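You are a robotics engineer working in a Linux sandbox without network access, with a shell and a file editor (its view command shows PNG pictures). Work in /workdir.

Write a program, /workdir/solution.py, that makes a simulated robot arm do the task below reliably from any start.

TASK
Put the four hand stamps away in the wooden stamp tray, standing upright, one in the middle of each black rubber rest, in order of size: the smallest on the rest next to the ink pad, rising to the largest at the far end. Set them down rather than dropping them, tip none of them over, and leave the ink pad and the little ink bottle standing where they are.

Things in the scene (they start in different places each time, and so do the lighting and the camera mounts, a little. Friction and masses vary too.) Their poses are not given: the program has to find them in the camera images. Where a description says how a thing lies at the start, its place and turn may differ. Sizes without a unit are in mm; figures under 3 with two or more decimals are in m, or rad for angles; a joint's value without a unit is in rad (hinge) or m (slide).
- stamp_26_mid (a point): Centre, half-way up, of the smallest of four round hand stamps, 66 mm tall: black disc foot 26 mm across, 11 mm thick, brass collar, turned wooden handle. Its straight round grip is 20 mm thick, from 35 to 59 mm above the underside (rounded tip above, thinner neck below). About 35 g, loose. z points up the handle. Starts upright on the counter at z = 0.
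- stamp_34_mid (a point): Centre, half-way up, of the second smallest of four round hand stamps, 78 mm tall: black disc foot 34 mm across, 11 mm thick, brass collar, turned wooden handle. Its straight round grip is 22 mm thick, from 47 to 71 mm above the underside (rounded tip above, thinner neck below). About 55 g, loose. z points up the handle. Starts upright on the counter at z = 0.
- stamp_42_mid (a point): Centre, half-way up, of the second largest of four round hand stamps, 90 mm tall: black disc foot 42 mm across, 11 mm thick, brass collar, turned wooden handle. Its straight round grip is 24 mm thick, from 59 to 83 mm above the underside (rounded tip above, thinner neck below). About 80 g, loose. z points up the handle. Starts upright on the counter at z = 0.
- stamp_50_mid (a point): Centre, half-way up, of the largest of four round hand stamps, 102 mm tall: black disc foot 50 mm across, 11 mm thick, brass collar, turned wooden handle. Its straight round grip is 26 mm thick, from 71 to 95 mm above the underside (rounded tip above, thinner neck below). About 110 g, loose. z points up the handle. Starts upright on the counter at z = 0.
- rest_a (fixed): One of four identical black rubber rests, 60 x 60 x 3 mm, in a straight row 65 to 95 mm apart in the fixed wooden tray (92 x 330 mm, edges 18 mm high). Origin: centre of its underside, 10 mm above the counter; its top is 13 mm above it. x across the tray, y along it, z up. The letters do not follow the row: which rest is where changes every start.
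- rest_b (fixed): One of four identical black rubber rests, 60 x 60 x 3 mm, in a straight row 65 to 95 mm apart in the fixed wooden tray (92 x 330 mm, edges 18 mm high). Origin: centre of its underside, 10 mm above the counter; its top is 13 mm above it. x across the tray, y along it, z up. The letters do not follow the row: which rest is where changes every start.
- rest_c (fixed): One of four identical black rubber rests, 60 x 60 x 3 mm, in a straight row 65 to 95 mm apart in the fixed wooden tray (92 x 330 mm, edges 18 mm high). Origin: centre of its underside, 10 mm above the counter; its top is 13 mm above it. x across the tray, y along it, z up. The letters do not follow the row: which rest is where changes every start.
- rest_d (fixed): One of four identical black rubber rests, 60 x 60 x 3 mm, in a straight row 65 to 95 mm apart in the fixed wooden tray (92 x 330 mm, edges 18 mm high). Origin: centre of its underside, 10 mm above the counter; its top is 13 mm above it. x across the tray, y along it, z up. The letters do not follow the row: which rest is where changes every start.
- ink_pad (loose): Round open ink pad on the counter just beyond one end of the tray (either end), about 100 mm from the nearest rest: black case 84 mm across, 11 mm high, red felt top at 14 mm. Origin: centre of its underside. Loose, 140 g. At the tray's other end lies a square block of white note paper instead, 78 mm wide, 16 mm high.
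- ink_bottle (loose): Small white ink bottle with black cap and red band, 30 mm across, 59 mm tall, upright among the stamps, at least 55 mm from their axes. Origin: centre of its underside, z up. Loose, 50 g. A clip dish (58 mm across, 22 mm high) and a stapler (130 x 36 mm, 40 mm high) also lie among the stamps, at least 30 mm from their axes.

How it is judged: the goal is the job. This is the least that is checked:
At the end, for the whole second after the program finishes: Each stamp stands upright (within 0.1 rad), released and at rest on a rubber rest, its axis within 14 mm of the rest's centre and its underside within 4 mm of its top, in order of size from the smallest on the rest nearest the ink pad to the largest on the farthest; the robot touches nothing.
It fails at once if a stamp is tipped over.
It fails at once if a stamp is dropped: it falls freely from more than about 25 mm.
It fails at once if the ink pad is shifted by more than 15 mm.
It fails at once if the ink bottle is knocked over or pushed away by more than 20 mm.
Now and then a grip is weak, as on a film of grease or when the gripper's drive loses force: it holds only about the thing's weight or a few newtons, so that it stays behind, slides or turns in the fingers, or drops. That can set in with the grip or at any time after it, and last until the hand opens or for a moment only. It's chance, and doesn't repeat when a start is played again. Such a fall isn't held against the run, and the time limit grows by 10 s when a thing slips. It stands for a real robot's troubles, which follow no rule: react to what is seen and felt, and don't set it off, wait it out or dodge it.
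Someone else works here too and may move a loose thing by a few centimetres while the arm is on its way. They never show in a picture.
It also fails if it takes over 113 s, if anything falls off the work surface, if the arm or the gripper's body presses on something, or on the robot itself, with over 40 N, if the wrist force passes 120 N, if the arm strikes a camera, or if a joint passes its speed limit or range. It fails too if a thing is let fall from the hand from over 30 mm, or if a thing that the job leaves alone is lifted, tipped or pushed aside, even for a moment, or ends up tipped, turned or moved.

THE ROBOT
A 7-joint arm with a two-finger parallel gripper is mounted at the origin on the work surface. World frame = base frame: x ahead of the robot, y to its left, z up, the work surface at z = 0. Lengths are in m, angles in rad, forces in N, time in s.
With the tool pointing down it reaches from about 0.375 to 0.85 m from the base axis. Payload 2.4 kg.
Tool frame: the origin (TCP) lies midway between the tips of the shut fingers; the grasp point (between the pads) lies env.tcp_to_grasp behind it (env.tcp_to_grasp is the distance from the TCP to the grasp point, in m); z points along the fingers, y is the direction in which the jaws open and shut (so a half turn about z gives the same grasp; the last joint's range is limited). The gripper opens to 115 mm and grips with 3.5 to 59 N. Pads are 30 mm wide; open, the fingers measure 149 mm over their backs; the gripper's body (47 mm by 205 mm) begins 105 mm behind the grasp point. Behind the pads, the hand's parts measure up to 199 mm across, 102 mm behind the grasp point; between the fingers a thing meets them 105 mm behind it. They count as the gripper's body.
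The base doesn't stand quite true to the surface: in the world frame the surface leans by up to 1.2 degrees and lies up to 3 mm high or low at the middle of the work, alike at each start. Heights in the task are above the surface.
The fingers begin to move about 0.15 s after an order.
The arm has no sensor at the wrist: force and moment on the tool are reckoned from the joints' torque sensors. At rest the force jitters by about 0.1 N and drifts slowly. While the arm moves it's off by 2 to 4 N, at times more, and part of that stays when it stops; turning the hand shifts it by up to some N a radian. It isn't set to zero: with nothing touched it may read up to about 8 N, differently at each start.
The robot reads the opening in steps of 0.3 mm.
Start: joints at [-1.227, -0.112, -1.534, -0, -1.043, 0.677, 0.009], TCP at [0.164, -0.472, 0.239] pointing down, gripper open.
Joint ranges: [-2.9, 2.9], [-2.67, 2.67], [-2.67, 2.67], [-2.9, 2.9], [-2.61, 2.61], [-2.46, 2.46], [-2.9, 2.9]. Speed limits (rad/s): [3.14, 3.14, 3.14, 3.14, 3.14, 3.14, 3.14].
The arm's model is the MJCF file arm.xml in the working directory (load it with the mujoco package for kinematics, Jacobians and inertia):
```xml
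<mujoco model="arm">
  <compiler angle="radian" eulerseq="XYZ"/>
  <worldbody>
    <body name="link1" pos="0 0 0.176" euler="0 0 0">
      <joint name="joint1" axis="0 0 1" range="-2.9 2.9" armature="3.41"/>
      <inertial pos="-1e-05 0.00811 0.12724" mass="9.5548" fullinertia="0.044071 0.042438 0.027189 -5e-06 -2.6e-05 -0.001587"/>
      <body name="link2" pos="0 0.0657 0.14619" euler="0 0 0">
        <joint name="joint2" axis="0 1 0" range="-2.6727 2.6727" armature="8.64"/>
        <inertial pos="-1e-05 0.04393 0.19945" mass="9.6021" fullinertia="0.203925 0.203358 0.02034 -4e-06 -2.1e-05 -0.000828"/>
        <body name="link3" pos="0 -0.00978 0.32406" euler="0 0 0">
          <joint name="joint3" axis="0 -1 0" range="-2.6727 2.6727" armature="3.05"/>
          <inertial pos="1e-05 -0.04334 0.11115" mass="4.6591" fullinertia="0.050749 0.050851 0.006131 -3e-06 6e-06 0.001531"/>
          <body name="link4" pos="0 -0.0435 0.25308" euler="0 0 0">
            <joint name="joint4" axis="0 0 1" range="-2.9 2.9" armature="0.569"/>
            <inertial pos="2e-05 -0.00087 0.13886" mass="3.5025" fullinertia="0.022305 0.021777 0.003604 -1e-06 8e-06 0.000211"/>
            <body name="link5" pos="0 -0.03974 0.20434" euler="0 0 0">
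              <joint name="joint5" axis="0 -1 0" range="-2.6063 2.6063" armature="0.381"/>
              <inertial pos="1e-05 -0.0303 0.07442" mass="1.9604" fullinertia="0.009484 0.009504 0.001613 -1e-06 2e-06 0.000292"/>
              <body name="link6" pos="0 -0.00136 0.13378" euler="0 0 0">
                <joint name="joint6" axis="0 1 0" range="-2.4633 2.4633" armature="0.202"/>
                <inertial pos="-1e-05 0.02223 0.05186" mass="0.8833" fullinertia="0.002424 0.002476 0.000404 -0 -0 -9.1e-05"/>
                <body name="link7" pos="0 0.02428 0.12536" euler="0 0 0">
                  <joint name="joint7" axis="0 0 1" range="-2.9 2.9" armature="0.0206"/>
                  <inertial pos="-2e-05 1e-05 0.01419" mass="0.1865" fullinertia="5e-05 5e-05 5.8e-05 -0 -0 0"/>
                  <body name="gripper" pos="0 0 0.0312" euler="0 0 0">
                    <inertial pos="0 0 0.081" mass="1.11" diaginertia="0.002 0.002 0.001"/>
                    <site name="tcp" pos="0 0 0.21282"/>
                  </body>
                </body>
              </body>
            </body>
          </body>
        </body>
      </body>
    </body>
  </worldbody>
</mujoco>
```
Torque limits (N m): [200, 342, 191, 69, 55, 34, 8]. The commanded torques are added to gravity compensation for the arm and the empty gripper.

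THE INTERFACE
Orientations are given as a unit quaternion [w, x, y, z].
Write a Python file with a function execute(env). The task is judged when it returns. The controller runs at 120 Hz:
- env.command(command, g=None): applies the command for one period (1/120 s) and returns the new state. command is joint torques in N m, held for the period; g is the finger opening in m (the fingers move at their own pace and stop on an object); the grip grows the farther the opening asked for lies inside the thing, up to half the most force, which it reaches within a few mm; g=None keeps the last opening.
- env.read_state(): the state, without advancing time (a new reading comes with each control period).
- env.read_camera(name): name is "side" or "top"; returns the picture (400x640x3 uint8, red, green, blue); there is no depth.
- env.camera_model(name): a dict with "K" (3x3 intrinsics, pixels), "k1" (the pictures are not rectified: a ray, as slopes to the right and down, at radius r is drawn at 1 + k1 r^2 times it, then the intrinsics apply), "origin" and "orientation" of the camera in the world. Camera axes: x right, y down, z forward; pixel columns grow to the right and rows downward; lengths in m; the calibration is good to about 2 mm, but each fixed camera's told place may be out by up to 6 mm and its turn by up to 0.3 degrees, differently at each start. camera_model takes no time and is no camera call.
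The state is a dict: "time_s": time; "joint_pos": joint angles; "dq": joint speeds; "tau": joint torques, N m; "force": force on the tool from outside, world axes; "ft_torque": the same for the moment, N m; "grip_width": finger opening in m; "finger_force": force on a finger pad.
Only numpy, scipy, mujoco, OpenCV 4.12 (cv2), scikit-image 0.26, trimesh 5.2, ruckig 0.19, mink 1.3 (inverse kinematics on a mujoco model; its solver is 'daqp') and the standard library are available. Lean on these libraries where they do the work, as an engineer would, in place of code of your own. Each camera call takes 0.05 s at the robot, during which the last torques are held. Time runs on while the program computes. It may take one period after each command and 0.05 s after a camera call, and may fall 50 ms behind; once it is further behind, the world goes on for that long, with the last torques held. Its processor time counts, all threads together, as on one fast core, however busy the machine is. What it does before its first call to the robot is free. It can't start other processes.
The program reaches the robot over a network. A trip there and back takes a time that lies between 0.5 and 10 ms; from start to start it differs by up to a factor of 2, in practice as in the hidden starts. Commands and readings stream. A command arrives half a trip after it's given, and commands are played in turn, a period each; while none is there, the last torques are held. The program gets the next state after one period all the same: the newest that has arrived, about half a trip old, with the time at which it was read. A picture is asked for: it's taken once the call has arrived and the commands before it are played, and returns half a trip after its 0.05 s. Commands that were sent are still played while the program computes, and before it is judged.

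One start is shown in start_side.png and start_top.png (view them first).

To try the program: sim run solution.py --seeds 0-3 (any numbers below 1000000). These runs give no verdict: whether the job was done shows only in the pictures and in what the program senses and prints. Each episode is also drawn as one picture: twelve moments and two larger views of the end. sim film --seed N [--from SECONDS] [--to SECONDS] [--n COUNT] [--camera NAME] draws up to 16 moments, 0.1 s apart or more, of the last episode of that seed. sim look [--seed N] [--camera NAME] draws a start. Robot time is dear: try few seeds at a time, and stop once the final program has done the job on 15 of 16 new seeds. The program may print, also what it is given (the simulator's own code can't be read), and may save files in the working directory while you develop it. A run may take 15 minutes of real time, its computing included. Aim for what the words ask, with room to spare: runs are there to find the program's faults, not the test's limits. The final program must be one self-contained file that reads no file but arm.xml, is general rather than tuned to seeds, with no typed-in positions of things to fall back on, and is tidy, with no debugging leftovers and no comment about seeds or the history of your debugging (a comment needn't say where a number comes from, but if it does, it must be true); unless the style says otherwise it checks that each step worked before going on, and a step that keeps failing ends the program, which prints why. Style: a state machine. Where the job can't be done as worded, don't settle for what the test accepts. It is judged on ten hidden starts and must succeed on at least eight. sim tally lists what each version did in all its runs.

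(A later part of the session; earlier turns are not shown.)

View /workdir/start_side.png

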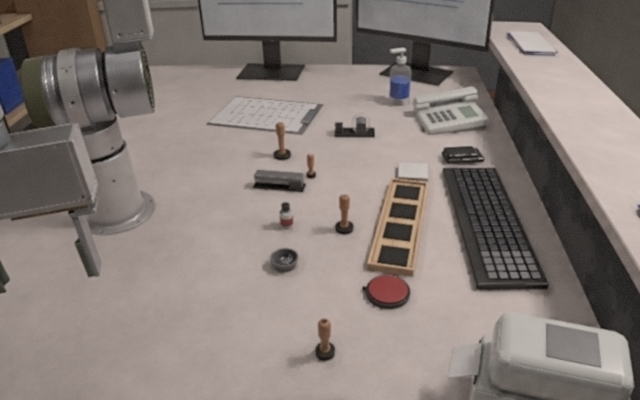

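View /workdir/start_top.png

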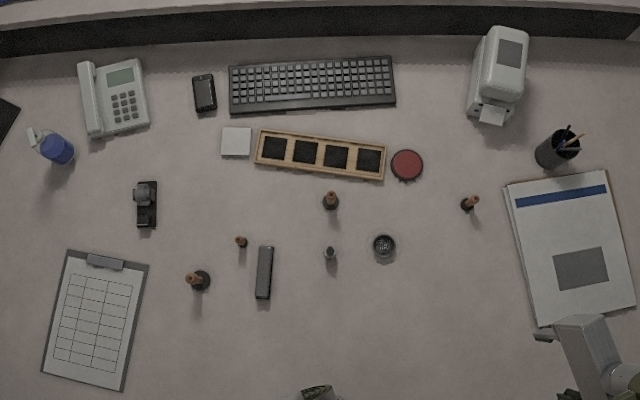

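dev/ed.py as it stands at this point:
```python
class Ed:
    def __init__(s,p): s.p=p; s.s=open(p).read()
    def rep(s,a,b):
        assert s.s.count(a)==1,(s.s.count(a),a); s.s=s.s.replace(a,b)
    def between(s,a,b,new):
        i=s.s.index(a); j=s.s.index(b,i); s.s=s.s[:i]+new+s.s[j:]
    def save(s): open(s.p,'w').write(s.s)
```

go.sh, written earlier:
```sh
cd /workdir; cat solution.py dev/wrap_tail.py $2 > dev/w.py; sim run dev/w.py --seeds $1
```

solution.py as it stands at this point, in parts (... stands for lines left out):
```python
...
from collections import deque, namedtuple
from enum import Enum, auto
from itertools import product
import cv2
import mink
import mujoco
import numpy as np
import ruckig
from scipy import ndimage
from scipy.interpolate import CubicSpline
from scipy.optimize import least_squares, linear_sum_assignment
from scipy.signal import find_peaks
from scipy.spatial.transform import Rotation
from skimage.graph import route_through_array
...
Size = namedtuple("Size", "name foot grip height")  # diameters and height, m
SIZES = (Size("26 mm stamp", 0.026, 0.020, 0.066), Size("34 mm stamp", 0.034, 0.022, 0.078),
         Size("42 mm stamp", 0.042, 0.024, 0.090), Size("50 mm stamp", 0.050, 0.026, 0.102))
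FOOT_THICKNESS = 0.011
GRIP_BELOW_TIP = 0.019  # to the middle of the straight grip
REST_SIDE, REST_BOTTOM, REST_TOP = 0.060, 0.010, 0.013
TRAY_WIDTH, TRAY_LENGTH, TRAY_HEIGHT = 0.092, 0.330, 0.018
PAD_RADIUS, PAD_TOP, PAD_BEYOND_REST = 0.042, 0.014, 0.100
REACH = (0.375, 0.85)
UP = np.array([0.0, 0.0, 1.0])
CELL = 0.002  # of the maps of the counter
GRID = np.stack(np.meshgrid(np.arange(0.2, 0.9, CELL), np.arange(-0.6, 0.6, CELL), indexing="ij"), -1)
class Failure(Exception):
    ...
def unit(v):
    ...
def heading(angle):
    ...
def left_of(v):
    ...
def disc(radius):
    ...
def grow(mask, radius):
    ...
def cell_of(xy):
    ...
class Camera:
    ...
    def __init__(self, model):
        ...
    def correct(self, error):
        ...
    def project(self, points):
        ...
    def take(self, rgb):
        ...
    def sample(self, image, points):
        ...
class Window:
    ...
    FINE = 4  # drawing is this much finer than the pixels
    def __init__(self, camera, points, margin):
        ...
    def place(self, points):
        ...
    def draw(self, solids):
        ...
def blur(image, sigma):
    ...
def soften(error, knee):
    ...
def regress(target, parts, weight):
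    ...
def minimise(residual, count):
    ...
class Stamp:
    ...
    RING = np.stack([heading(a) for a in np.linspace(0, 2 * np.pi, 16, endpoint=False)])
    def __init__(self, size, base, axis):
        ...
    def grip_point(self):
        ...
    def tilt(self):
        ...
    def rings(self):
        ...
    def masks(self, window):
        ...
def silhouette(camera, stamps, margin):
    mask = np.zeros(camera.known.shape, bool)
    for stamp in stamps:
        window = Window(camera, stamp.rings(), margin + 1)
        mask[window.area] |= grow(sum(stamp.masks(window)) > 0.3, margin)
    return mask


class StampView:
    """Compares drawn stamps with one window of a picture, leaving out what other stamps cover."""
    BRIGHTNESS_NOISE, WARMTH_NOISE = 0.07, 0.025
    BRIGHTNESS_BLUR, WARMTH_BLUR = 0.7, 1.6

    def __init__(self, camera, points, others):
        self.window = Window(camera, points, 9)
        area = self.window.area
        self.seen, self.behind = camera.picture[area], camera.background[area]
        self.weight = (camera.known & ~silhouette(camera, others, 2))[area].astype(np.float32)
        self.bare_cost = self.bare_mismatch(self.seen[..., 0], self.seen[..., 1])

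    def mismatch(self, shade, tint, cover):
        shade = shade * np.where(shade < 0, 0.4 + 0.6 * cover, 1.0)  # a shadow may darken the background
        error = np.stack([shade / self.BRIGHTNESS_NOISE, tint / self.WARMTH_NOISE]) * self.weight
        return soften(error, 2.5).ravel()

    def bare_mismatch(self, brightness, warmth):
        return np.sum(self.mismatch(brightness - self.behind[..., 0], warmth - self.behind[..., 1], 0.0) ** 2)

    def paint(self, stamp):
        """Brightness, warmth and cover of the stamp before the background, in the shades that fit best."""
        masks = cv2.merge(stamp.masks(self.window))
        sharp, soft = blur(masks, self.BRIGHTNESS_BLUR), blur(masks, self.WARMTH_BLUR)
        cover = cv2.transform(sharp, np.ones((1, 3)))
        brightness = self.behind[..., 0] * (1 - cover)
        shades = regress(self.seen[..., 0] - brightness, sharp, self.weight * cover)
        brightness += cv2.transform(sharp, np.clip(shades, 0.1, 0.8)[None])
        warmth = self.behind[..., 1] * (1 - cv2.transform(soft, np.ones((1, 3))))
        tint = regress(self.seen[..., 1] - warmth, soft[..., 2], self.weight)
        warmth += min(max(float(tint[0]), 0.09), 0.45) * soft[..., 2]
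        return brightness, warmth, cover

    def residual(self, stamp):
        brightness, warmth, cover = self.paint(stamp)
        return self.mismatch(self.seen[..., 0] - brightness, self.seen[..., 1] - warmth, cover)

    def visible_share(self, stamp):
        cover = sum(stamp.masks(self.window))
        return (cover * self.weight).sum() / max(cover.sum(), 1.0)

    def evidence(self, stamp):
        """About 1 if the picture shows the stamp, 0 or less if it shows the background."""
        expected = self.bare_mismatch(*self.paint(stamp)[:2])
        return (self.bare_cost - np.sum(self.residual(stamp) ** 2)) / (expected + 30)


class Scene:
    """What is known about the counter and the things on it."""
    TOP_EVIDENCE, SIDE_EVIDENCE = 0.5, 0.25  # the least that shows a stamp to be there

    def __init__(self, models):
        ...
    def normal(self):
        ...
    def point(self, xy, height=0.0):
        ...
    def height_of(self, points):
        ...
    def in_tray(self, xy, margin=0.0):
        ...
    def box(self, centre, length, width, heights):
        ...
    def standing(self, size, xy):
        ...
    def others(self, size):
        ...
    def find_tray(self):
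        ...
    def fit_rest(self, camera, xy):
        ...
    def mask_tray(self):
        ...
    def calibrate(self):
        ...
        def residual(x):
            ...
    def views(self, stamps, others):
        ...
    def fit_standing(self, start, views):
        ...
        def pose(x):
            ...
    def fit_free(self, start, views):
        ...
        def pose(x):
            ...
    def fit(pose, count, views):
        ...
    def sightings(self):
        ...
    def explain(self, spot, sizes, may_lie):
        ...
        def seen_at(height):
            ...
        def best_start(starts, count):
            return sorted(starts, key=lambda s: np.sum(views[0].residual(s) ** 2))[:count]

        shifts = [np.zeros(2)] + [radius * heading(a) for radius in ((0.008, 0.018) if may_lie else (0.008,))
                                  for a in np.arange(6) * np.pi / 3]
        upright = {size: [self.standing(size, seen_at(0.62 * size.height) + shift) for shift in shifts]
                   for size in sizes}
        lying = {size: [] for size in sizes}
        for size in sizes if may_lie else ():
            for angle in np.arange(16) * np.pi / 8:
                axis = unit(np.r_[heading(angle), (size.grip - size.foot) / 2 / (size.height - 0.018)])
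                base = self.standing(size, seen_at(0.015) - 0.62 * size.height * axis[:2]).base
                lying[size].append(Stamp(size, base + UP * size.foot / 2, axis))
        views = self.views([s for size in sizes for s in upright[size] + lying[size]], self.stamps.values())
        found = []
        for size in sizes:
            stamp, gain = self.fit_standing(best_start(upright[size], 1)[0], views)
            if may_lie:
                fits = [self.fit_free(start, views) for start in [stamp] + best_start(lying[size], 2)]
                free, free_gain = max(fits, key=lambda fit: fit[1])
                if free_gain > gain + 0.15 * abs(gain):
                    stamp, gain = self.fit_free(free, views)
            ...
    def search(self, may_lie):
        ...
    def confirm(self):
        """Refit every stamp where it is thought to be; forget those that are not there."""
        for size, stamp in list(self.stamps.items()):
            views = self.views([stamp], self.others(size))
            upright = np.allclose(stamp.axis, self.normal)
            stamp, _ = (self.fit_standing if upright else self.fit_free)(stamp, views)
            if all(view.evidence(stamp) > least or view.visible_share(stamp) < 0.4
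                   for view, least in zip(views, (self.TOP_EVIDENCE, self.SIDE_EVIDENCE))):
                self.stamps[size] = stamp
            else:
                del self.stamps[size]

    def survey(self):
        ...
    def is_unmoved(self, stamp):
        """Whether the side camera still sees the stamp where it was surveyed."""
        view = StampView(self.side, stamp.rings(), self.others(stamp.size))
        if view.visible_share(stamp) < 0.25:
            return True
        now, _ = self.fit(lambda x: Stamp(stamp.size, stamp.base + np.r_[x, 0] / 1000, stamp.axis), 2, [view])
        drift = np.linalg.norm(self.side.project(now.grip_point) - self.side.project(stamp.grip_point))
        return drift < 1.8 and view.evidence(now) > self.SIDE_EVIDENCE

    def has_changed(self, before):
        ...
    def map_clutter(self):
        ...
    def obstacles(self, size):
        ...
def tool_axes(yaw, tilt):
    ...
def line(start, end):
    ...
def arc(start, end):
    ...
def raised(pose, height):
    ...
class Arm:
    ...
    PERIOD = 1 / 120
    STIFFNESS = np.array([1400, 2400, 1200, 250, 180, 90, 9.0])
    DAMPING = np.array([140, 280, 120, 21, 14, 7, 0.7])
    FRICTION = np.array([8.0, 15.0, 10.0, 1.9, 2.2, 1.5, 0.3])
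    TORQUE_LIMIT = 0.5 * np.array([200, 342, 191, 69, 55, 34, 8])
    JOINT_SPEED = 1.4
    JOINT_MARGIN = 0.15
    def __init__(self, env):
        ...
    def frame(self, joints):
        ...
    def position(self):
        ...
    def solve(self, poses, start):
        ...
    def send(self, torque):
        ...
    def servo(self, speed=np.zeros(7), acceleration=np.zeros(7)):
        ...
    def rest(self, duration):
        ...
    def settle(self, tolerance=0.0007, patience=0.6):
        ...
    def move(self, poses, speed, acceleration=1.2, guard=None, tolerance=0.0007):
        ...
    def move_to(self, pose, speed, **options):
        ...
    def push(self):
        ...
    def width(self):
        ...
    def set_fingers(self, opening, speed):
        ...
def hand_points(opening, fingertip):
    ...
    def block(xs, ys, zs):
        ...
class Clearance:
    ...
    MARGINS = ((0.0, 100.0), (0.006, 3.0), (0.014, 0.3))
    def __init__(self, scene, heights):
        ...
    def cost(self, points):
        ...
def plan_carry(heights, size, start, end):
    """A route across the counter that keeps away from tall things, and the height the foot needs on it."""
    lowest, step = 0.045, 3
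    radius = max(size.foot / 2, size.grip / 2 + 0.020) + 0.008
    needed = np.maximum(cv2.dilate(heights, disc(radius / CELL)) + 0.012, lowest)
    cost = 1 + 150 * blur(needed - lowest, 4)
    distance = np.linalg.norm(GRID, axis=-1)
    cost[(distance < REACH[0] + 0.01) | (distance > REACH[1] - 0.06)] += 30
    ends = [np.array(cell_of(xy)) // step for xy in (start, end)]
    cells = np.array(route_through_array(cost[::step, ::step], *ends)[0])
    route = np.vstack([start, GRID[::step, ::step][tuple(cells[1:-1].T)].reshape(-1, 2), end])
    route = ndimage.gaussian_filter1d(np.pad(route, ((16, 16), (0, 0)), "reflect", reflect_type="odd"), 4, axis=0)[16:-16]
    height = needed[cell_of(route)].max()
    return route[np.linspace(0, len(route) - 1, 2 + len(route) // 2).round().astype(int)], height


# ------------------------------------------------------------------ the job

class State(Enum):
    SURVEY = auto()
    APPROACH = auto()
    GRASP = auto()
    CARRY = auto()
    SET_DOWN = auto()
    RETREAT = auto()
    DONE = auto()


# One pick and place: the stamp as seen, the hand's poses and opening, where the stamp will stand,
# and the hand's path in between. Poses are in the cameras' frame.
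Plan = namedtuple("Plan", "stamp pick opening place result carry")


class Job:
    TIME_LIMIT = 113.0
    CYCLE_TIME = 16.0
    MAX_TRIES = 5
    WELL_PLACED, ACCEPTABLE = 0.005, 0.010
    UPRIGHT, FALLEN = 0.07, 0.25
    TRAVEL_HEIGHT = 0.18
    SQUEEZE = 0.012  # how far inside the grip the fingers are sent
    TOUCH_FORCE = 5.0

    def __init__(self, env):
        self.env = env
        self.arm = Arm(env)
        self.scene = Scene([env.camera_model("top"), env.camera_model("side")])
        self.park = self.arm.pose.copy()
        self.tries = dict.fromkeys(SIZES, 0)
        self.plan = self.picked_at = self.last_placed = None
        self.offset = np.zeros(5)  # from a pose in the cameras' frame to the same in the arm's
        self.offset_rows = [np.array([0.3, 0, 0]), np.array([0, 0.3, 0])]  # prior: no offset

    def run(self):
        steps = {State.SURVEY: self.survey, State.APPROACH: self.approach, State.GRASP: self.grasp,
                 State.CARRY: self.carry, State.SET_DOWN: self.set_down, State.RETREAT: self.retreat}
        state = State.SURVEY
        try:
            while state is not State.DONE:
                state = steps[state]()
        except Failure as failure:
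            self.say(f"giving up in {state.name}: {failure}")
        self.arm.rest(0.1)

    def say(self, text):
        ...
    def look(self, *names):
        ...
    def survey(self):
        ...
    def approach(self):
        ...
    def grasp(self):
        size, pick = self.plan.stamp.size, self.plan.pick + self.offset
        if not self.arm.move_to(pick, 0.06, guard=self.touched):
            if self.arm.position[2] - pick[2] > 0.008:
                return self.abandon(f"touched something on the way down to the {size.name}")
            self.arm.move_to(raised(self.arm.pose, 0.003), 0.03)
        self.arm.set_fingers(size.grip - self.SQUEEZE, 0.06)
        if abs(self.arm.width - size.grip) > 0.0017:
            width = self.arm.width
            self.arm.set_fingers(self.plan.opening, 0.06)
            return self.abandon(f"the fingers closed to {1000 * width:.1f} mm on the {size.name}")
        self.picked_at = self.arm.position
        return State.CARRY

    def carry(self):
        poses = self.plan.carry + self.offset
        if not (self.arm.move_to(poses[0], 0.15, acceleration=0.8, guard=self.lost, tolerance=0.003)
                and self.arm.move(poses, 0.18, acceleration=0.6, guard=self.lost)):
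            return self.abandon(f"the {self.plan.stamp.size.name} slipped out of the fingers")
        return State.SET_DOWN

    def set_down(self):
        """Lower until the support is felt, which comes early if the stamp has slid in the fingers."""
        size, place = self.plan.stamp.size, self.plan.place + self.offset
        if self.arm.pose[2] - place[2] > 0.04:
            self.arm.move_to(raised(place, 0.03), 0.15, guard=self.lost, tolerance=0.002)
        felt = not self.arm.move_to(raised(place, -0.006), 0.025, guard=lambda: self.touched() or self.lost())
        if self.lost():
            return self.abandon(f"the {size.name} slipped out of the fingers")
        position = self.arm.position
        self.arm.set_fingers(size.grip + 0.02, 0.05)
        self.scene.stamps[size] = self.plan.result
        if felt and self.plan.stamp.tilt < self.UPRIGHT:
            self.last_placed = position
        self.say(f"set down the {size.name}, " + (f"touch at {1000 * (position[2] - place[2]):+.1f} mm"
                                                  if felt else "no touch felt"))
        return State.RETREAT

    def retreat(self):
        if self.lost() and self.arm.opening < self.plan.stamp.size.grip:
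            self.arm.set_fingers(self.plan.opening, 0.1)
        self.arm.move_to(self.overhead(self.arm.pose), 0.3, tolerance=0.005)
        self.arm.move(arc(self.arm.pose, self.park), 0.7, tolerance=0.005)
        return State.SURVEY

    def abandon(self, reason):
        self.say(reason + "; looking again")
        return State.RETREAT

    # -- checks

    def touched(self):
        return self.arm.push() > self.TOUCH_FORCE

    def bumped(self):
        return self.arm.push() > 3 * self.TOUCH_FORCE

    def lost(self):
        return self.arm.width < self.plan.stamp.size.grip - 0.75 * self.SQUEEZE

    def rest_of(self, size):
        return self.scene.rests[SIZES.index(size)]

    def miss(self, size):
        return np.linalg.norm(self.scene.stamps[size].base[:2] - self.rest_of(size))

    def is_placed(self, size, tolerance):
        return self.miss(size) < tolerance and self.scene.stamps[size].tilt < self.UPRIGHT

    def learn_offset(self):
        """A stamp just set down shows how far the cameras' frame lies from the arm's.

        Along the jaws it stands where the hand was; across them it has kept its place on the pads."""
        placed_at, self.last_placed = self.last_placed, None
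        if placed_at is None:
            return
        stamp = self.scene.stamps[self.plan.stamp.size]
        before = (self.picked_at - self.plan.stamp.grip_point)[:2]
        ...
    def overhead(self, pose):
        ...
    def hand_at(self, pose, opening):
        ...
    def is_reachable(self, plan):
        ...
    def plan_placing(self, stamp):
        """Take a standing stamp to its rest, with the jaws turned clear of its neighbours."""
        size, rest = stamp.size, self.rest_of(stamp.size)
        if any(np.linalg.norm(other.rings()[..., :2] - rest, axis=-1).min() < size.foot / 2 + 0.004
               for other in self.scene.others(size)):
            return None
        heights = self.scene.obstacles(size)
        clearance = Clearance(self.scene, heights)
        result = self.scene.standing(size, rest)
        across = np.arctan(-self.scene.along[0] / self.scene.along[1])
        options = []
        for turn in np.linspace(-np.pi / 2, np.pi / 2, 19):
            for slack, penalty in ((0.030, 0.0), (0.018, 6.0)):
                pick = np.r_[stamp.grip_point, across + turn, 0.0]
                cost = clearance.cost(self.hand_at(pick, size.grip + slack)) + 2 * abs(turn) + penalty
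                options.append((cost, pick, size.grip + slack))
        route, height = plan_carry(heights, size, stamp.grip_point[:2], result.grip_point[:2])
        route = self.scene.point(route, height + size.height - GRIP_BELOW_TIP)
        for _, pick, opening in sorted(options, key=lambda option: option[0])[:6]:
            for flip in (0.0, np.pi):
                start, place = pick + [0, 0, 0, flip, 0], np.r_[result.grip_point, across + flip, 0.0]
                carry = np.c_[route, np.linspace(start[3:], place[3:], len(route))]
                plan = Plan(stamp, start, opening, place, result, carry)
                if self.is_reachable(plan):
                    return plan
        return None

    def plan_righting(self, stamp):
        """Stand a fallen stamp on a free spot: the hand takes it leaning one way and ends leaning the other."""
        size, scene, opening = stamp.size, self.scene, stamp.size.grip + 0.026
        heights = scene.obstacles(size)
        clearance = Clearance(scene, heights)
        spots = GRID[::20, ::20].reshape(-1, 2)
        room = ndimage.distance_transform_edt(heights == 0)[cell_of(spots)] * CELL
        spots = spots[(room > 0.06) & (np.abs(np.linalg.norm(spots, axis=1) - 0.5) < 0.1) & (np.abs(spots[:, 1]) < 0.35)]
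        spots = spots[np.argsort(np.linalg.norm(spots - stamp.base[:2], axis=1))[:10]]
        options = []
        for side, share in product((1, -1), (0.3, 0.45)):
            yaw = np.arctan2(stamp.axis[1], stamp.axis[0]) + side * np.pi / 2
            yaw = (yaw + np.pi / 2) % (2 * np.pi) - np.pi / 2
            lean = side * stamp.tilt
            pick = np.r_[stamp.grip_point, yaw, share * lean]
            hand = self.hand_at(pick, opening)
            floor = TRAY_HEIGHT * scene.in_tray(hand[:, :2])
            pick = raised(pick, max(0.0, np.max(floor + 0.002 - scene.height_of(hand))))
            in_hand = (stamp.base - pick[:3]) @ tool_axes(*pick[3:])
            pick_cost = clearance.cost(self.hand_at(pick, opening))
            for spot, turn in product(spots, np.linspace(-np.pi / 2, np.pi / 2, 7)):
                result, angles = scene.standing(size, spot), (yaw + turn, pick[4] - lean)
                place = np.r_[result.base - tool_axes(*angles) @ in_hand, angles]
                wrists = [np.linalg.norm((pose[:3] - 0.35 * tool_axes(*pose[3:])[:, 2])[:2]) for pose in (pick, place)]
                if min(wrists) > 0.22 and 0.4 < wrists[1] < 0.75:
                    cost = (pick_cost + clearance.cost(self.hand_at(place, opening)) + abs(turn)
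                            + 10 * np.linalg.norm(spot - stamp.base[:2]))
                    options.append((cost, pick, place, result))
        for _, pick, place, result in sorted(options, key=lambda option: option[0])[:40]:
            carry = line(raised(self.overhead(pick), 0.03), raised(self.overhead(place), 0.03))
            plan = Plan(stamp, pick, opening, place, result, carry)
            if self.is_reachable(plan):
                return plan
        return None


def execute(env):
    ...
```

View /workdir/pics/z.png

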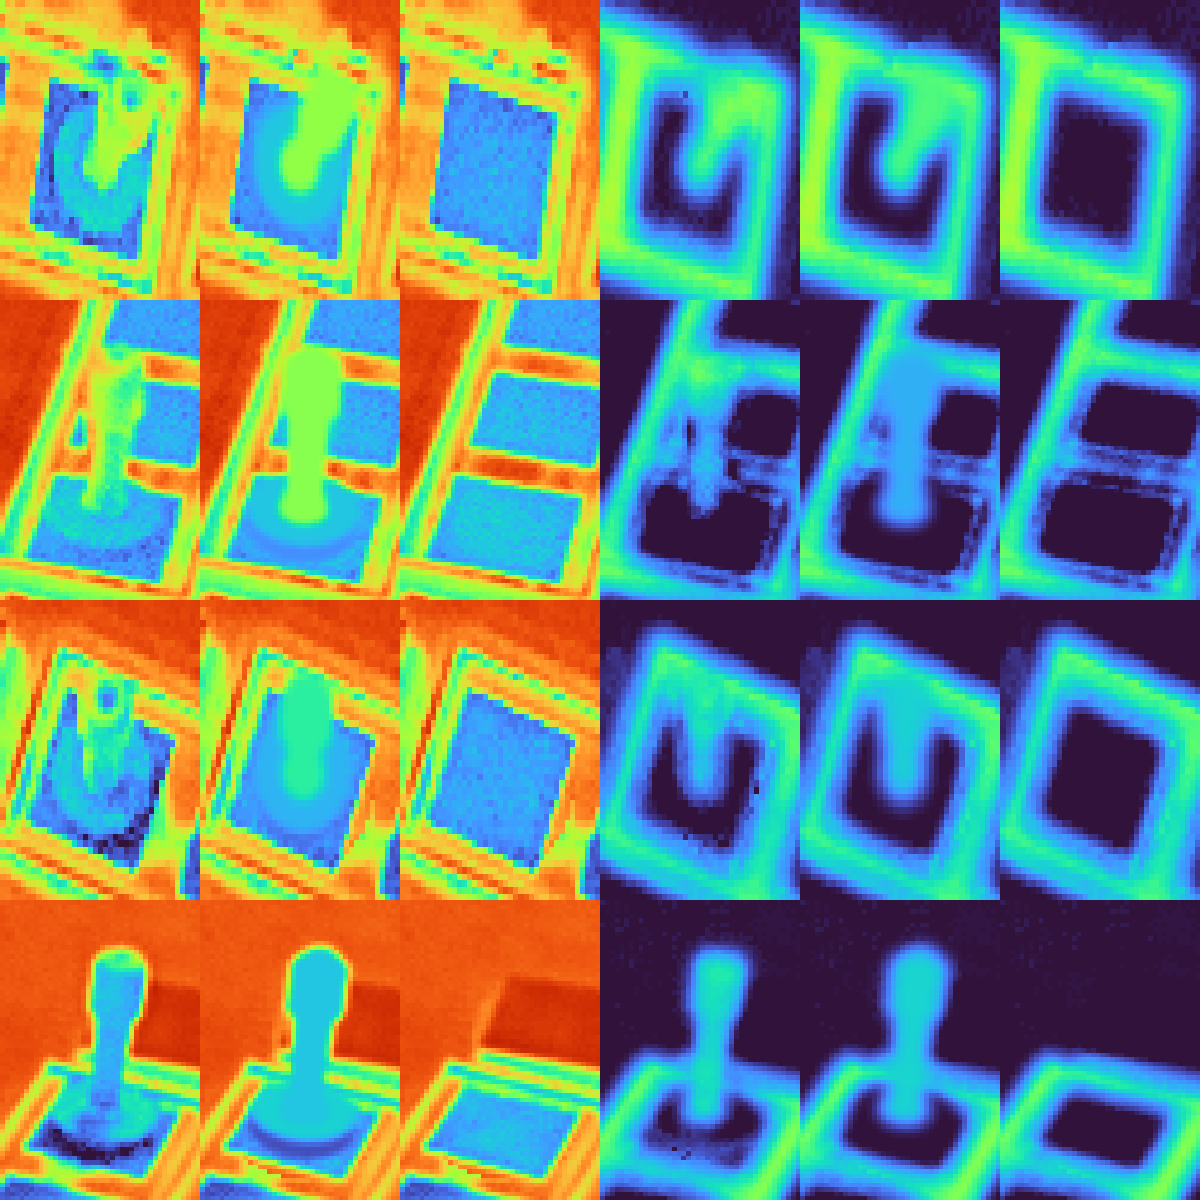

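```bash
cd /workdir; cat > dev/e5.py <<'E'
from ed import Ed
e=Ed('solution.py')
e.rep("    TOP_EVIDENCE, SIDE_EVIDENCE = 0.5, 0.25  # the least that shows a stamp to be there\n","""    PRESENT, ABSENT = 0.4, -0.4  # evidence for and against a stamp
""")
e.rep("""            if all(view.evidence(stamp) > least or view.visible_share(stamp) < 0.4
                   for view, least in zip(views, (self.TOP_EVIDENCE, self.SIDE_EVIDENCE))):
""","""            top, side = views
            if top.evidence(stamp) > self.PRESENT and (side.evidence(stamp) > self.ABSENT
                                                       or side.visible_share(stamp) < 0.5):
""")
e.rep("return drift < 1.8 and view.evidence(now) > self.SIDE_EVIDENCE",
"""least = self.ABSENT if self.in_tray(stamp.base[:2], 0.02) else 0.2  # wood on wood shows poorly
        return drift < 1.8 and view.evidence(now) > least""")
e.rep("""                if free_gain > gain + 0.15 * abs(gain):
""","""                differs = free.tilt > 0.15 or abs(free.base[2] - stamp.base[2]) > 0.007
                if differs and free_gain > gain + 0.15 * abs(gain):
""")
e.rep("""    SET_DOWN = auto()
""","""    SET_DOWN = auto()
    RESCUE = auto()
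""")
e.rep("State.SET_DOWN: self.set_down, State.RETREAT: self.retreat}","State.SET_DOWN: self.set_down, State.RESCUE: self.rescue,\n                 State.RETREAT: self.retreat}")
e.rep("""            return self.abandon(f"the fingers closed to {1000 * width:.1f} mm on the {size.name}")
        self.picked_at = self.arm.position
""","""            return self.lose(f"the fingers closed to {1000 * width:.1f} mm on the {size.name}")
        self.picked_at = self.arm.position
""")
e.between("    def carry(self):","    def abandon(",'''    def carry(self):
        """Lift and cross over. If the grip fails where there is room below, the stamp goes down there."""
        def trouble():
            return self.lost() or (self.weak() and self.landing() is not None)

        poses = self.plan.carry + self.offset
        if (not trouble() and self.arm.move_to(poses[0], 0.15, acceleration=0.8, guard=trouble, tolerance=0.003)
                and self.arm.move(poses, 0.18, acceleration=0.6, guard=trouble)):
            return State.SET_DOWN
        return State.RESCUE

    def set_down(self):
        size, place = self.plan.stamp.size, self.plan.place + self.offset
        felt = self.lower(place, 0.025)
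        if self.lost():
            return self.lose(f"the {size.name} slipped out of the fingers")
        position = self.arm.position
        self.arm.set_fingers(size.grip + 0.02, 0.05)
        if not felt:
            return self.lose(f"let go of the {size.name} at the height of its support, without feeling it")
        self.scene.stamps[size] = self.plan.result
        if self.plan.stamp.tilt < self.UPRIGHT:
            self.placed_at = position
        self.say(f"set down the {size.name}; touch at {1000 * (position[2] - place[2]):+.1f} mm")
        return State.RETREAT

    def rescue(self):
        """Put a stamp that is slipping back on its feet, so that it can be taken afresh."""
        size = self.plan.stamp.size
        if not self.lost():
            self.lower(self.landing(anywhere=True), 0.05)
        if self.lost():
            return self.lose(f"the {size.name} slipped out of the fingers")
        self.arm.set_fingers(size.grip + 0.018, 0.05)
        return self.lose(f"the grip on the {size.name} was weak, so it was put down")

    def retreat(self):
        if self.arm.opening < self.plan.stamp.size.grip:
            self.arm.set_fingers(self.plan.stamp.size.grip + 0.018, 0.1)
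        self.arm.move_to(self.overhead(self.arm.pose), 0.3, tolerance=0.005)
        self.arm.move(arc(self.arm.pose, self.park), 0.7, tolerance=0.005)
        return State.SURVEY

    def lower(self, pose, speed):
        """Go down until the support is felt, which comes early if the stamp has slid in the fingers."""
        def stop():
            return self.touched() or self.lost()

        if self.arm.pose[2] - pose[2] > 0.04 and not self.arm.move_to(
                raised(pose, 0.03), 0.12, guard=lambda: self.bumped() or self.lost(), tolerance=0.002):
            return True
        return not self.arm.move_to(raised(pose, -0.008), speed, guard=stop)

    def lose(self, reason):
        """The stamp may be anywhere now, also on its side, so the next survey searches for it."""
        del self.scene.stamps[self.plan.stamp.size]
        return self.abandon(reason)

''')
e.rep("""    def rest_of(""",'''    def weak(self):
        return self.arm.state["finger_force"] < self.FIRM_GRIP or self.arm.width < self.plan.stamp.size.grip - 0.003

    def landing(self, anywhere=False):
        """The pose straight below in which the held stamp stands, or None if there is no room for it."""
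        plan, pose = self.plan, self.arm.pose
        xy = (pose - self.offset)[:2]
        if np.linalg.norm(xy - plan.pick[:2]) < 0.004 and abs(pose[4] - plan.pick[4]) < 0.05:
            return np.r_[pose[:2], plan.pick[2], pose[3:]]
        if anywhere or (plan.free is not None and plan.free[cell_of(xy)]):
            height = self.scene.standing(plan.stamp.size, xy).grip_point[2]
            return np.r_[pose[:2], height, pose[3:]]
        return None

    def rest_of(''')
e.rep("    TOUCH_FORCE = 5.0\n","    TOUCH_FORCE, FIRM_GRIP = 5.0, 10.0\n")
e.between("# One pick and place","class Job:",'''# One pick and place: the stamp as seen, the hand's poses and opening, where the stamp will stand, the
# hand's path in between, and a map of where the stamp could be put down on the way. All in the cameras' frame.
Plan = namedtuple("Plan", "stamp pick opening place result carry free")


''')
e.rep("plan = Plan(stamp, start, opening, place, result, carry)","plan = Plan(stamp, start, opening, place, result, carry, free)")
e.rep("plan = Plan(stamp, pick, opening, place, result, carry)","plan = Plan(stamp, pick, opening, place, result, carry, None)")
e.rep("""        for _, pick, opening in sorted(options, key=lambda option: option[0])[:6]:""","""        free = ~(grow(heights > 0, (size.foot / 2 + 0.008) / CELL) | grow(heights > 0.03, 0.05 / CELL))
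        for _, pick, opening in sorted(options, key=lambda option: option[0])[:6]:""")
e.s=e.s.replace("self.last_placed","self.placed_at")
e.save()
E
python dev/e5.py
cat > dev/sab_tip.py <<'E'

def sabotage(J):
    # knock one stamp over before the job starts
    J.look('top','side'); J.scene.survey(); S=J.scene; A=J.arm
    rng=np.random.default_rng(int(S.rests[0][0]*1e6)); best=None
    for z in rng.permutation(4):
        z=SIZES[z]; s=S.stamps[z]; H=cv2.dilate(S.obstacles(z),disc(14))
        for a in rng.permutation(24)*np.pi/12:
            pts=s.base[:2]+np.linspace(-.04,.13,12)[:,None]*heading(a)
            if H[cell_of(pts)].max()==0 and .42<np.linalg.norm(pts[-1])<.7 and .41<np.linalg.norm(pts[0]): best=(z,s,a); break
        if best: break
    z,s,a=best; print('tipping',z.name,round(a,2))
    yaw=(a+np.pi/2+np.pi/2)%np.pi-np.pi/2
    p=np.r_[s.base[:2]-.04*heading(a),s.grip_point[2]+.012,yaw,0]; A.opening=0
    A.move(arc(A.pose,J.overhead(p)),.7); A.move_to(p,.2); A.move_to(p+np.r_[.075*heading(a),0,0,0],.15)
    A.move_to(J.overhead(A.pose),.3); A.move(arc(A.pose,J.park),.7)
E
bash dev/go.sh 5-6 dev/sab_tip.py
```

```text
seed 5: stopped at 0.68 s: the program stopped with an error, or used up its computing time (0.68 s, 0.5 s of it while the program computed)
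  peaks (forces smoothed over 0.04 s; joint_speed as a share of its limit): {'wrist_N': 0.98, 'joint_speed': 0.0}
  printed:
    Traceback (most recent call last):
      File "/workdir/dev/w.py", line 1115, in execute
        if 'sabotage' in globals(): sabotage(J)
                                    ~~~~~~~~^^^
      File "/workdir/dev/w.py", line 1134, in sabotage
        A.move(arc(A.pose,J.overhead(p)),.7); A.move_to(p,.2); A.move_to(p+np.r_[.075*heading(a),0,0,0],.15)
        ~~~~~~^^^^^^^^^^^^^^^^^^^^^^^^^^^^^^
      File "/workdir/dev/w.py", line 689, in move
        raise Failure("a move is out of the arm's reach")
    program.Failure: a move is out of the arm's reach
    tipping 50 mm stamp 3.93
    /workdir/data/run_8729788588.pkl
seed 6: ran (86.62 s, 1.47 s of it while the program computed)
  peaks (forces smoothed over 0.04 s; joint_speed as a share of its limit): {'wrist_N': 9.01, 'joint_speed': 0.45}
  printed:
    tipping 26 mm stamp 2.09
      8.7 s    plan 50 mm stamp tilt 0.01 pick [ 0.558 -0.168  0.085  0.052  0.   ] open 0.056 place [0.65  0.083 0.095 0.052 0.   ] carry 0.045 off [0. 0.] miss []
     18.8 s  set down the 50 mm stamp; touch at -1.8 mm
     22.3 s    plan 42 mm stamp tilt 0.01 pick [ 0.556 -0.089  0.072  0.052  0.   ] open 0.054 place [0.652 0.012 0.084 0.052 0.   ] carry 0.045 off [1.5 0.1] miss [(2.2)]
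     31.6 s  set down the 42 mm stamp; touch at -1.6 mm
     35.1 s    plan 34 mm stamp tilt 0.01 pick [0.502 0.402 0.055 1.623 0.   ] open 0.052 place [ 0.657 -0.077  0.073  3.194  0.   ] carry 0.076 off [1.7 0.1] miss [(0.8), (1.8)]
     49.4 s  set down the 34 mm stamp; touch at -1.3 mm
     52.9 s    plan 26 mm stamp tilt 1.63 pick [0.448 0.094 0.02  3.644 0.733] open 0.046 place [ 0.484  0.072  0.046  3.644 -0.896] carry 0.190 off [1.4 0.3] miss [(1.2), (0.9), (1.8)]
     66.3 s  set down the 26 mm stamp; touch at -3.0 mm
     70.3 s    plan 26 mm stamp tilt 0.01 pick [0.48  0.082 0.046 0.052 0.   ] open 0.050 place [ 0.661 -0.151  0.061  0.052  0.   ] carry 0.045 off [1.4 0.3] miss [(1.2), (0.9), (1.8)]
     81.6 s  set down the 26 mm stamp; touch at -2.2 mm
     84.9 s  done; off centre by 1.3, 1.4, 0.9, 1.8 mm
    /workdir/data/run_8873296334.pkl
seed 5 drawn, picture: /workdir/pics/film_24_5.png
seed 6 drawn, picture: /workdir/pics/film_24_6.png
2 run
```

```bash
cd /workdir; wc -l solution.py; sim film --seed 6 --from 55 --to 68 --n 12
```

View /workdir/pics/film_24_6.png

```text
1097 solution.py
picture: /workdir/pics/part_0_6.png
```

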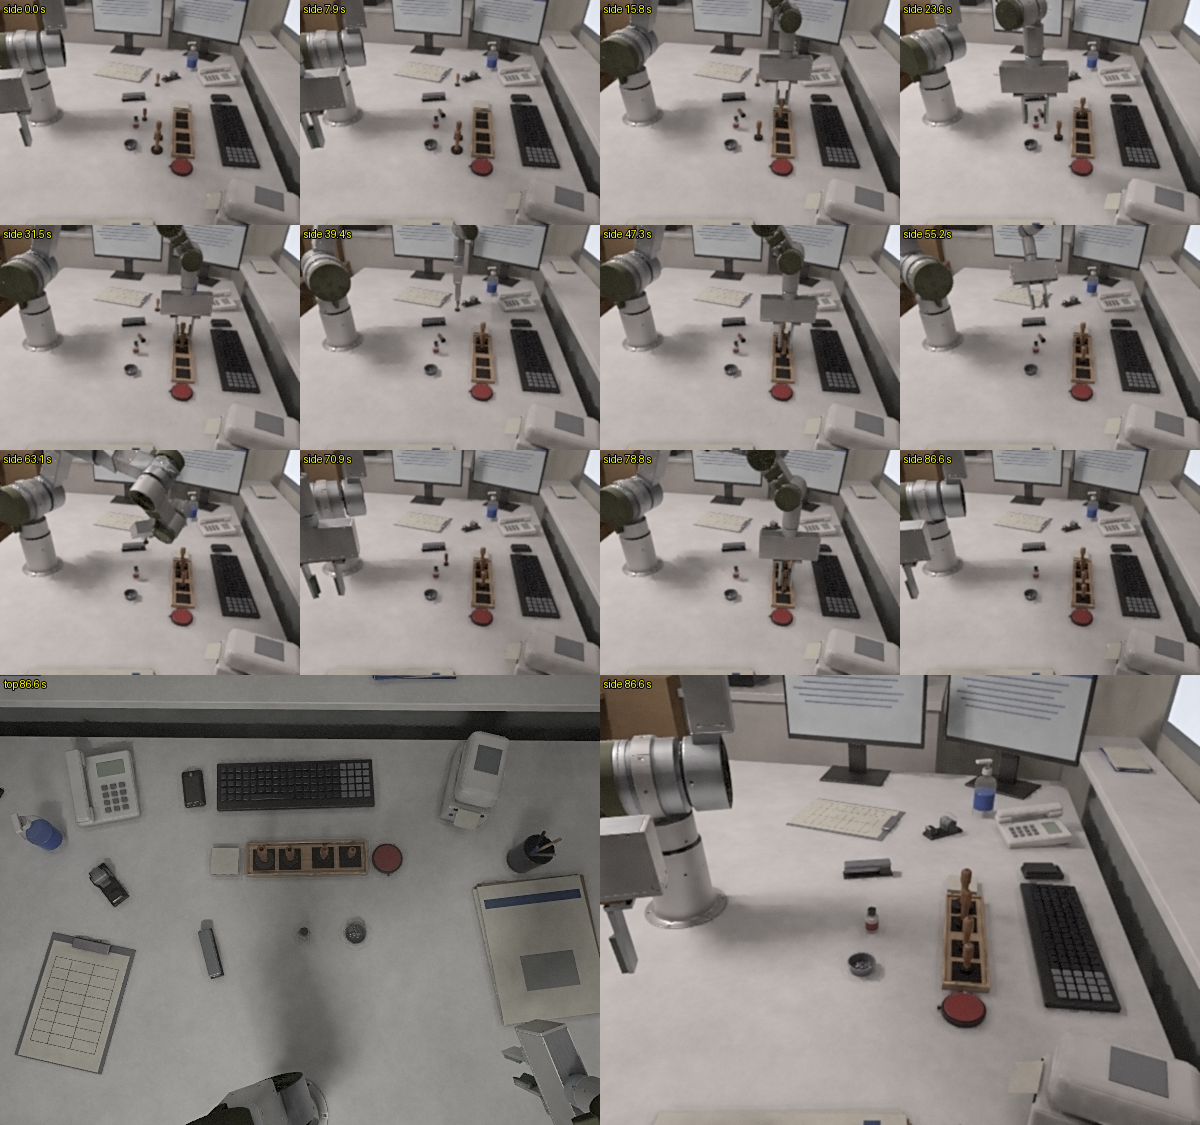

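```bash
cd /workdir; cat > dev/noise.py <<'E'
import pickle,glob,numpy as np
for f in sorted(glob.glob('data/run_*')):
    L=pickle.load(open(f,'rb'))['L']
    if len(L)<999: continue
    F=np.array([l['force'][2] for l in L]); z=np.array([l['pose'][2] for l in L]); t=np.array([l['time_s'] for l in L]); v=np.gradient(z)*120
    p=np.array([F[i-2:i+1].mean()-np.median(F[i-47:i-23]) if i>48 else 0 for i in range(len(F))])
    slow=(v<-.002)&(v>-.065)&(abs(np.gradient([l['pose'][1] for l in L]))<1e-5)
    from scipy.signal import find_peaks
    pk=find_peaks(p*slow,height=2.8,distance=20)[0]; print(f,[(round(float(t[i]),1),round(float(p[i]),1)) for i in pk])
E
python dev/noise.py
cat > dev/e6.py <<'E'
from ed import Ed
e=Ed('solution.py')
e.rep("""            return self.touched() or self.lost()

""","""            early = self.arm.pose[2] > pose[2] + 0.006  # letting go up here needs surer proof
            return self.arm.push() > self.TOUCH_FORCE * (2 if early else 1) or self.lost()

""")
e.save()
E
python dev/e6.py
cat > dev/sab_drop.py <<'E'

def sabotage(J):
    # let the stamp slide out once or twice during a carry
    A=J.arm; cmd=J.env.command; st=dict(n=0,t=None,done=0); carry=J.carry
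    rng=np.random.default_rng(int(abs(J.env.camera_model('top')['origin'][0])*1e6))
    which=set(rng.choice(5,2,replace=False)); 
    def c():
        st['armed']=st['n'] in which; st['n']+=1; st['d']=rng.uniform(.02,.12); return carry()
    J.carry=c
    def command(tau,g):
        now=A.state['time_s']
        if st.get('armed') and g<J.plan.stamp.size.grip and np.linalg.norm(A.pose[:2]-J.plan.place[:2])<st['d'] and A.pose[2]>J.plan.pick[2]+.03:
            st['armed']=False; st['t']=now; J.say(f'  DROP at {st["d"]:.3f} from the rest')
        if st['t'] and now-st['t']<.15: g=J.plan.stamp.size.grip+.0015
        return cmd(tau,g)
    J.env.command=command
E
bash dev/go.sh 7-10 dev/sab_drop.py | cut -c1-200
```

```text
data/run_8410703076.pkl [(11.8, 10.0), (25.5, 10.7), (39.8, 10.5)]
data/run_8564490554.pkl [(9.7, 8.4), (32.3, 8.4)]
data/run_8570031077.pkl [(10.1, 8.4), (22.7, 8.3), (38.9, 11.5), (51.8, 11.4)]
data/run_8574583914.pkl [(10.2, 10.2), (24.4, 11.2), (38.7, 11.1), (56.4, 8.8)]
data/run_8578622116.pkl [(12.4, 8.8), (31.6, 9.1), (45.1, 10.5), (60.2, 9.2)]
data/run_8873296334.pkl [(17.9, 9.1), (30.8, 9.7), (48.6, 8.9), (65.5, 7.6), (80.8, 9.5)]
seed 7: ran (97.07 s, 2.6 s of it while the program computed)
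  peaks (forces smoothed over 0.04 s; joint_speed as a share of its limit): {'wrist_N': 12.32, 'joint_speed': 0.42}
  printed:
      1.0 s    plan 50 mm stamp tilt 0.02 pick [ 0.512 -0.119  0.085 -0.211  0.   ] open 0.056 place [ 0.666  0.13   0.093 -0.211  0.   ] carry 0.045 off [0. 0.] miss []
     11.2 s  set down the 50 mm stamp; touch at -0.7 mm
     14.9 s    plan 42 mm stamp tilt 0.02 pick [ 0.527 -0.317  0.075 -1.258  0.   ] open 0.054 place [ 0.646  0.048  0.083 -0.211  0.   ] carry 0.076 off [ 1.8 -0.4] miss [(2.2)]
     27.1 s  set down the 42 mm stamp; touch at -0.7 mm
     30.6 s    plan 34 mm stamp tilt 0.02 pick [ 0.428  0.293  0.058 -0.211  0.   ] open 0.052 place [ 0.632 -0.031  0.071 -0.211  0.   ] carry 0.078 off [2.2 2.6] miss [(2.5), (2.6)]
     43.3 s  set down the 34 mm stamp; touch at -0.1 mm
     46.8 s    plan 26 mm stamp tilt 0.02 pick [ 0.554  0.091  0.046 -0.211  0.   ] open 0.050 place [ 0.615 -0.104  0.06  -0.211  0.   ] carry 0.045 off [2.  2.4] miss [(2.6), (2.4), (2.6)]
     54.3 s    DROP at 0.060 from the rest
     54.9 s  the 26 mm stamp slipped out of the fingers; looking again
     59.1 s    plan 26 mm stamp tilt 1.55 pick [ 0.655 -0.119  0.039  1.087  0.697] open 0.046 place [ 0.48  -0.068  0.049  0.04  -0.852] carry 0.171 off [2.  2.4] miss [(6.6), (2.6), (2.4), (2.6)]
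     67.9 s    DROP at 0.051 from the rest
     68.6 s  the 26 mm stamp slipped out of the fingers; looking again
     72.3 s    plan 26 mm stamp tilt 1.63 pick [0.507 0.017 0.02  2.622 0.489] open 0.046 place [ 0.396 -0.087  0.049  2.622 -1.142] carry 0.190 off [2.  2.4] miss [(2.6), (2.4), (2.6)]
     76.6 s  touched something on the way down to the 26 mm stamp; looking again
     80.0 s    plan 26 mm stamp tilt 1.63 pick [0.507 0.017 0.02  2.622 0.489] open 0.046 place [ 0.396 -0.087  0.049  2.622 -1.142] carry 0.190 off [2.  2.4] miss [(2.6), (2.4), (2.6)]
     84.2 s  touched something on the way down to the 26 mm stamp; looking again
     87.7 s    plan 26 mm stamp tilt 1.63 pick [0.507 0.017 0.02  2.622 0.489] open 0.046 place [ 0.396 -0.087  0.049  2.622 -1.142] carry 0.190 off [2.  2.4] miss [(2.6), (2.4), (2.6)]
     91.8 s  touched something on the way down to the 26 mm stamp; looking again
     95.3 s  giving up in SURVEY: the 26 mm stamp is still not in place after 5 tries
    /workdir/data/run_9075347632.pkl
seed 8: ran (93.62 s, 5.83 s of it while the program computed)
  peaks (forces smoothed over 0.04 s; joint_speed as a share of its limit): {'wrist_N': 3.72, 'joint_speed': 0.33}; upsets: ['stamp_26 was moved 16 mm at 18.9 s']
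  printed:
      1.0 s    plan 50 mm stamp tilt 0.02 pick [0.398 0.239 0.082 0.289 0.   ] open 0.056 place [ 0.703 -0.088  0.095  0.289  0.   ] carry 0.045 off [0. 0.] miss []
     13.8 s  set down the 50 mm stamp; touch at -1.0 mm
     17.0 s    plan 42 mm stamp tilt 0.02 pick [ 0.428 -0.191  0.074  0.289  0.   ] open 0.054 place [ 0.677 -0.011  0.082  0.289  0.   ] carry 0.045 off [2.1 0.6] miss [(2.3)]
     19.5 s  something has been moved; looking again
     22.1 s    plan 42 mm stamp tilt 0.02 pick [ 0.428 -0.191  0.074  0.289  0.   ] open 0.054 place [ 0.677 -0.011  0.082  0.289  0.   ] carry 0.045 off [2.1 0.6] miss [(2.3)]
     29.1 s    DROP at 0.088 from the rest
     29.8 s  the 42 mm stamp slipped out of the fingers; looking again
     33.7 s    plan 34 mm stamp tilt 0.02 pick [0.53  0.182 0.056 1.162 0.   ] open 0.052 place [0.656 0.062 0.069 0.289 0.   ] carry 0.068 off [2.1 0.6] miss [(25.4), (1.9)]
     42.1 s    DROP at 0.069 from the rest
     42.8 s  the 34 mm stamp slipped out of the fingers; looking again
     47.1 s    plan 34 mm stamp tilt 1.64 pick [0.652 0.137 0.038 3.167 0.493] open 0.048 place [ 0.52   0.08   0.058  3.167 -1.151] carry 0.172 off [2.1 0.6] miss [(16.5), (25.5), (1.9)]
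     54.3 s  the fingers closed to 10.4 mm on the 34 mm stamp; looking again
     58.4 s    plan 34 mm stamp tilt 1.65 pick [0.648 0.163 0.035 3.241 0.745] open 0.048 place [ 0.522  0.065  0.057  3.241 -0.91 ] carry 0.175 off [2.1 0.6] miss [(25.5), (1.9)]
     65.5 s  the fingers closed to 19.2 mm on the 34 mm stamp; looking again
     69.8 s    plan 34 mm stamp tilt 1.64 pick [0.651 0.164 0.035 3.215 0.737] open 0.048 place [ 0.521  0.065  0.057  3.215 -0.901] carry 0.175 off [2.1 0.6] miss [(25.5), (1.9)]
     76.7 s  the fingers closed to 19.2 mm on the 34 mm stamp; looking again
     80.7 s    plan 34 mm stamp tilt 1.67 pick [0.653 0.163 0.035 3.192 0.751] open 0.048 place [ 0.521  0.064  0.056  3.192 -0.918] carry 0.175 off [2.1 0.6] miss [(25.5), (1.9)]
     87.7 s  the fingers closed to 19.2 mm on the 34 mm stamp; looking again
     91.7 s  giving up in SURVEY: the 34 mm stamp is still not in place after 5 tries
    /workdir/data/run_9087276759.pkl
seed 9: ran (93.83 s, 2.62 s of it while the program computed)
  peaks (forces smoothed over 0.04 s; joint_speed as a share of its limit): {'wrist_N': 6.26, 'joint_speed': 0.39}; upsets: ['stamp_26 was moved 22 mm at 29.9 s']
  printed:
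      0.9 s    plan 50 mm stamp tilt 0.01 pick [ 0.42  -0.062  0.085  0.172  0.   ] open 0.056 place [ 0.663 -0.119  0.095  0.172  0.   ] carry 0.045 off [0. 0.] miss []
     11.2 s  set down the 50 mm stamp; touch at -0.7 mm
     14.4 s    plan 42 mm stamp tilt 0.01 pick [ 0.491 -0.378  0.074  0.172  0.   ] open 0.054 place [ 0.648 -0.046  0.083  0.172  0.   ] carry 0.045 off [-0. -0.] miss [(0.9)]
     24.7 s  set down the 42 mm stamp; touch at -2.2 mm
     27.9 s    plan 34 mm stamp tilt 0.01 pick [0.465 0.284 0.058 0.172 0.   ] open 0.052 place [0.634 0.037 0.071 0.172 0.   ] carry 0.045 off [-0.3 -0.1] miss [(0.8), (1.0)]
     31.5 s  something has been moved; looking again
     35.2 s    plan 34 mm stamp tilt 0.01 pick [0.465 0.284 0.058 0.172 0.   ] open 0.052 place [0.634 0.037 0.071 0.172 0.   ] carry 0.045 off [-0.3 -0.1] miss [(0.7), (0.8)]
     43.1 s    DROP at 0.095 from the rest
     43.8 s  the 34 mm stamp slipped out of the fingers; looking again
     48.2 s    plan 34 mm stamp tilt 1.18 pick [0.673 0.088 0.032 1.816 0.532] open 0.048 place [ 0.515 -0.085  0.063  2.34  -0.65 ] carry 0.178 off [-0.3 -0.1] miss [(1.4), (1.0)]
     61.3 s  set down the 34 mm stamp; touch at +1.6 mm
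     64.7 s    plan 34 mm stamp tilt 0.01 pick [ 0.508 -0.093  0.06   0.172  0.   ] open 0.052 place [0.634 0.037 0.071 0.172 0.   ] carry 0.045 off [-0.3 -0.1] miss [(0.4), (1.0)]
     71.0 s    DROP at 0.103 from the rest
     71.7 s  the 34 mm stamp slipped out of the fingers; looking again
     75.9 s    plan 34 mm stamp tilt 1.64 pick [ 0.501 -0.014  0.02   1.728 -0.493] open 0.048 place [ 0.407 -0.074  0.061  2.252  1.149] carry 0.190 off [-0.3 -0.1] miss [(0.4), (0.8)]
     88.6 s  set down the 34 mm stamp; touch at -3.8 mm
     91.8 s  giving up in SURVEY: the 34 mm stamp is still not in place after 5 tries
    /workdir/data/run_9073133030.pkl
seed 10: ran (113.14 s, 2.48 s of it while the program computed)
  peaks (forces smoothed over 0.04 s; joint_speed as a share of its limit): {'wrist_N': 11.89, 'joint_speed': 0.37}
  printed:
      0.8 s    plan 50 mm stamp tilt 0.01 pick [ 0.419 -0.274  0.088  0.03   0.   ] open 0.056 place [0.621 0.167 0.094 0.03  0.   ] carry 0.045 off [0. 0.] miss []
      9.5 s    DROP at 0.060 from the rest
     10.1 s  the 50 mm stamp slipped out of the fingers; looking again
     14.4 s    plan 50 mm stamp tilt 1.75 pick [ 0.509  0.161  0.02   1.516 -0.525] open 0.052 place [0.402 0.08  0.084 1.516 1.225] carry 0.190 off [0. 0.] miss []
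     21.3 s  the grip on the 50 mm stamp was weak, so it was put down; looking again
     25.4 s    plan 50 mm stamp tilt 1.78 pick [ 0.511  0.163  0.02   1.511 -0.534] open 0.052 place [0.403 0.08  0.084 1.511 1.246] carry 0.190 off [0. 0.] miss [(28.7)]
     38.7 s  set down the 50 mm stamp; touch at -2.1 mm
     42.0 s    plan 50 mm stamp tilt 0.01 pick [0.401 0.082 0.084 0.03  0.   ] open 0.056 place [0.621 0.167 0.094 0.03  0.   ] carry 0.045 off [0. 0.] miss []
     49.2 s    DROP at 0.075 from the rest
     49.9 s  the 50 mm stamp slipped out of the fingers; looking again
     54.2 s    plan 50 mm stamp tilt 0.01 pick [0.607 0.142 0.095 0.03  0.   ] open 0.056 place [0.621 0.167 0.094 0.03  0.   ] carry 0.032 off [0. 0.] miss [(28.8)]
     63.3 s  set down the 50 mm stamp; touch at -1.7 mm
     66.9 s    plan 42 mm stamp tilt 0.01 pick [ 0.427 -0.159  0.074  0.03   0.   ] open 0.054 place [0.625 0.087 0.083 0.03  0.   ] carry 0.045 off [6.2 0.2] miss [(6.6)]
     77.1 s  set down the 42 mm stamp; touch at -2.0 mm
     80.7 s    plan 34 mm stamp tilt 0.01 pick [0.331 0.29  0.059 0.03  0.   ] open 0.052 place [0.626 0.009 0.072 0.03  0.   ] carry 0.045 off [5.8 0.2] miss [(1.2), (6.1)]
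     93.0 s  set down the 34 mm stamp; touch at -1.4 mm
     96.4 s    plan 26 mm stamp tilt 0.01 pick [0.478 0.147 0.047 0.379 0.   ] open 0.050 place [ 0.628 -0.08   0.061  0.03   0.   ] carry 0.076 off [5.7 0.2] miss [(1.2), (1.2), (6.1)]
    108.1 s  set down the 26 mm stamp; touch at -0.6 mm
    111.4 s  done; off centre by 4.2, 1.1, 1.2, 6.2 mm
    /workdir/data/run_9119923761.pkl
seed 7 drawn, picture: /workdir/pics/film_28_7.png
seed 8 drawn, picture: /workdir/pics/film_28_8.png
seed 9 drawn, picture: /workdir/pics/film_28_9.png
seed 10 drawn, picture: /workdir/pics/film_28_10.png
4 run
```

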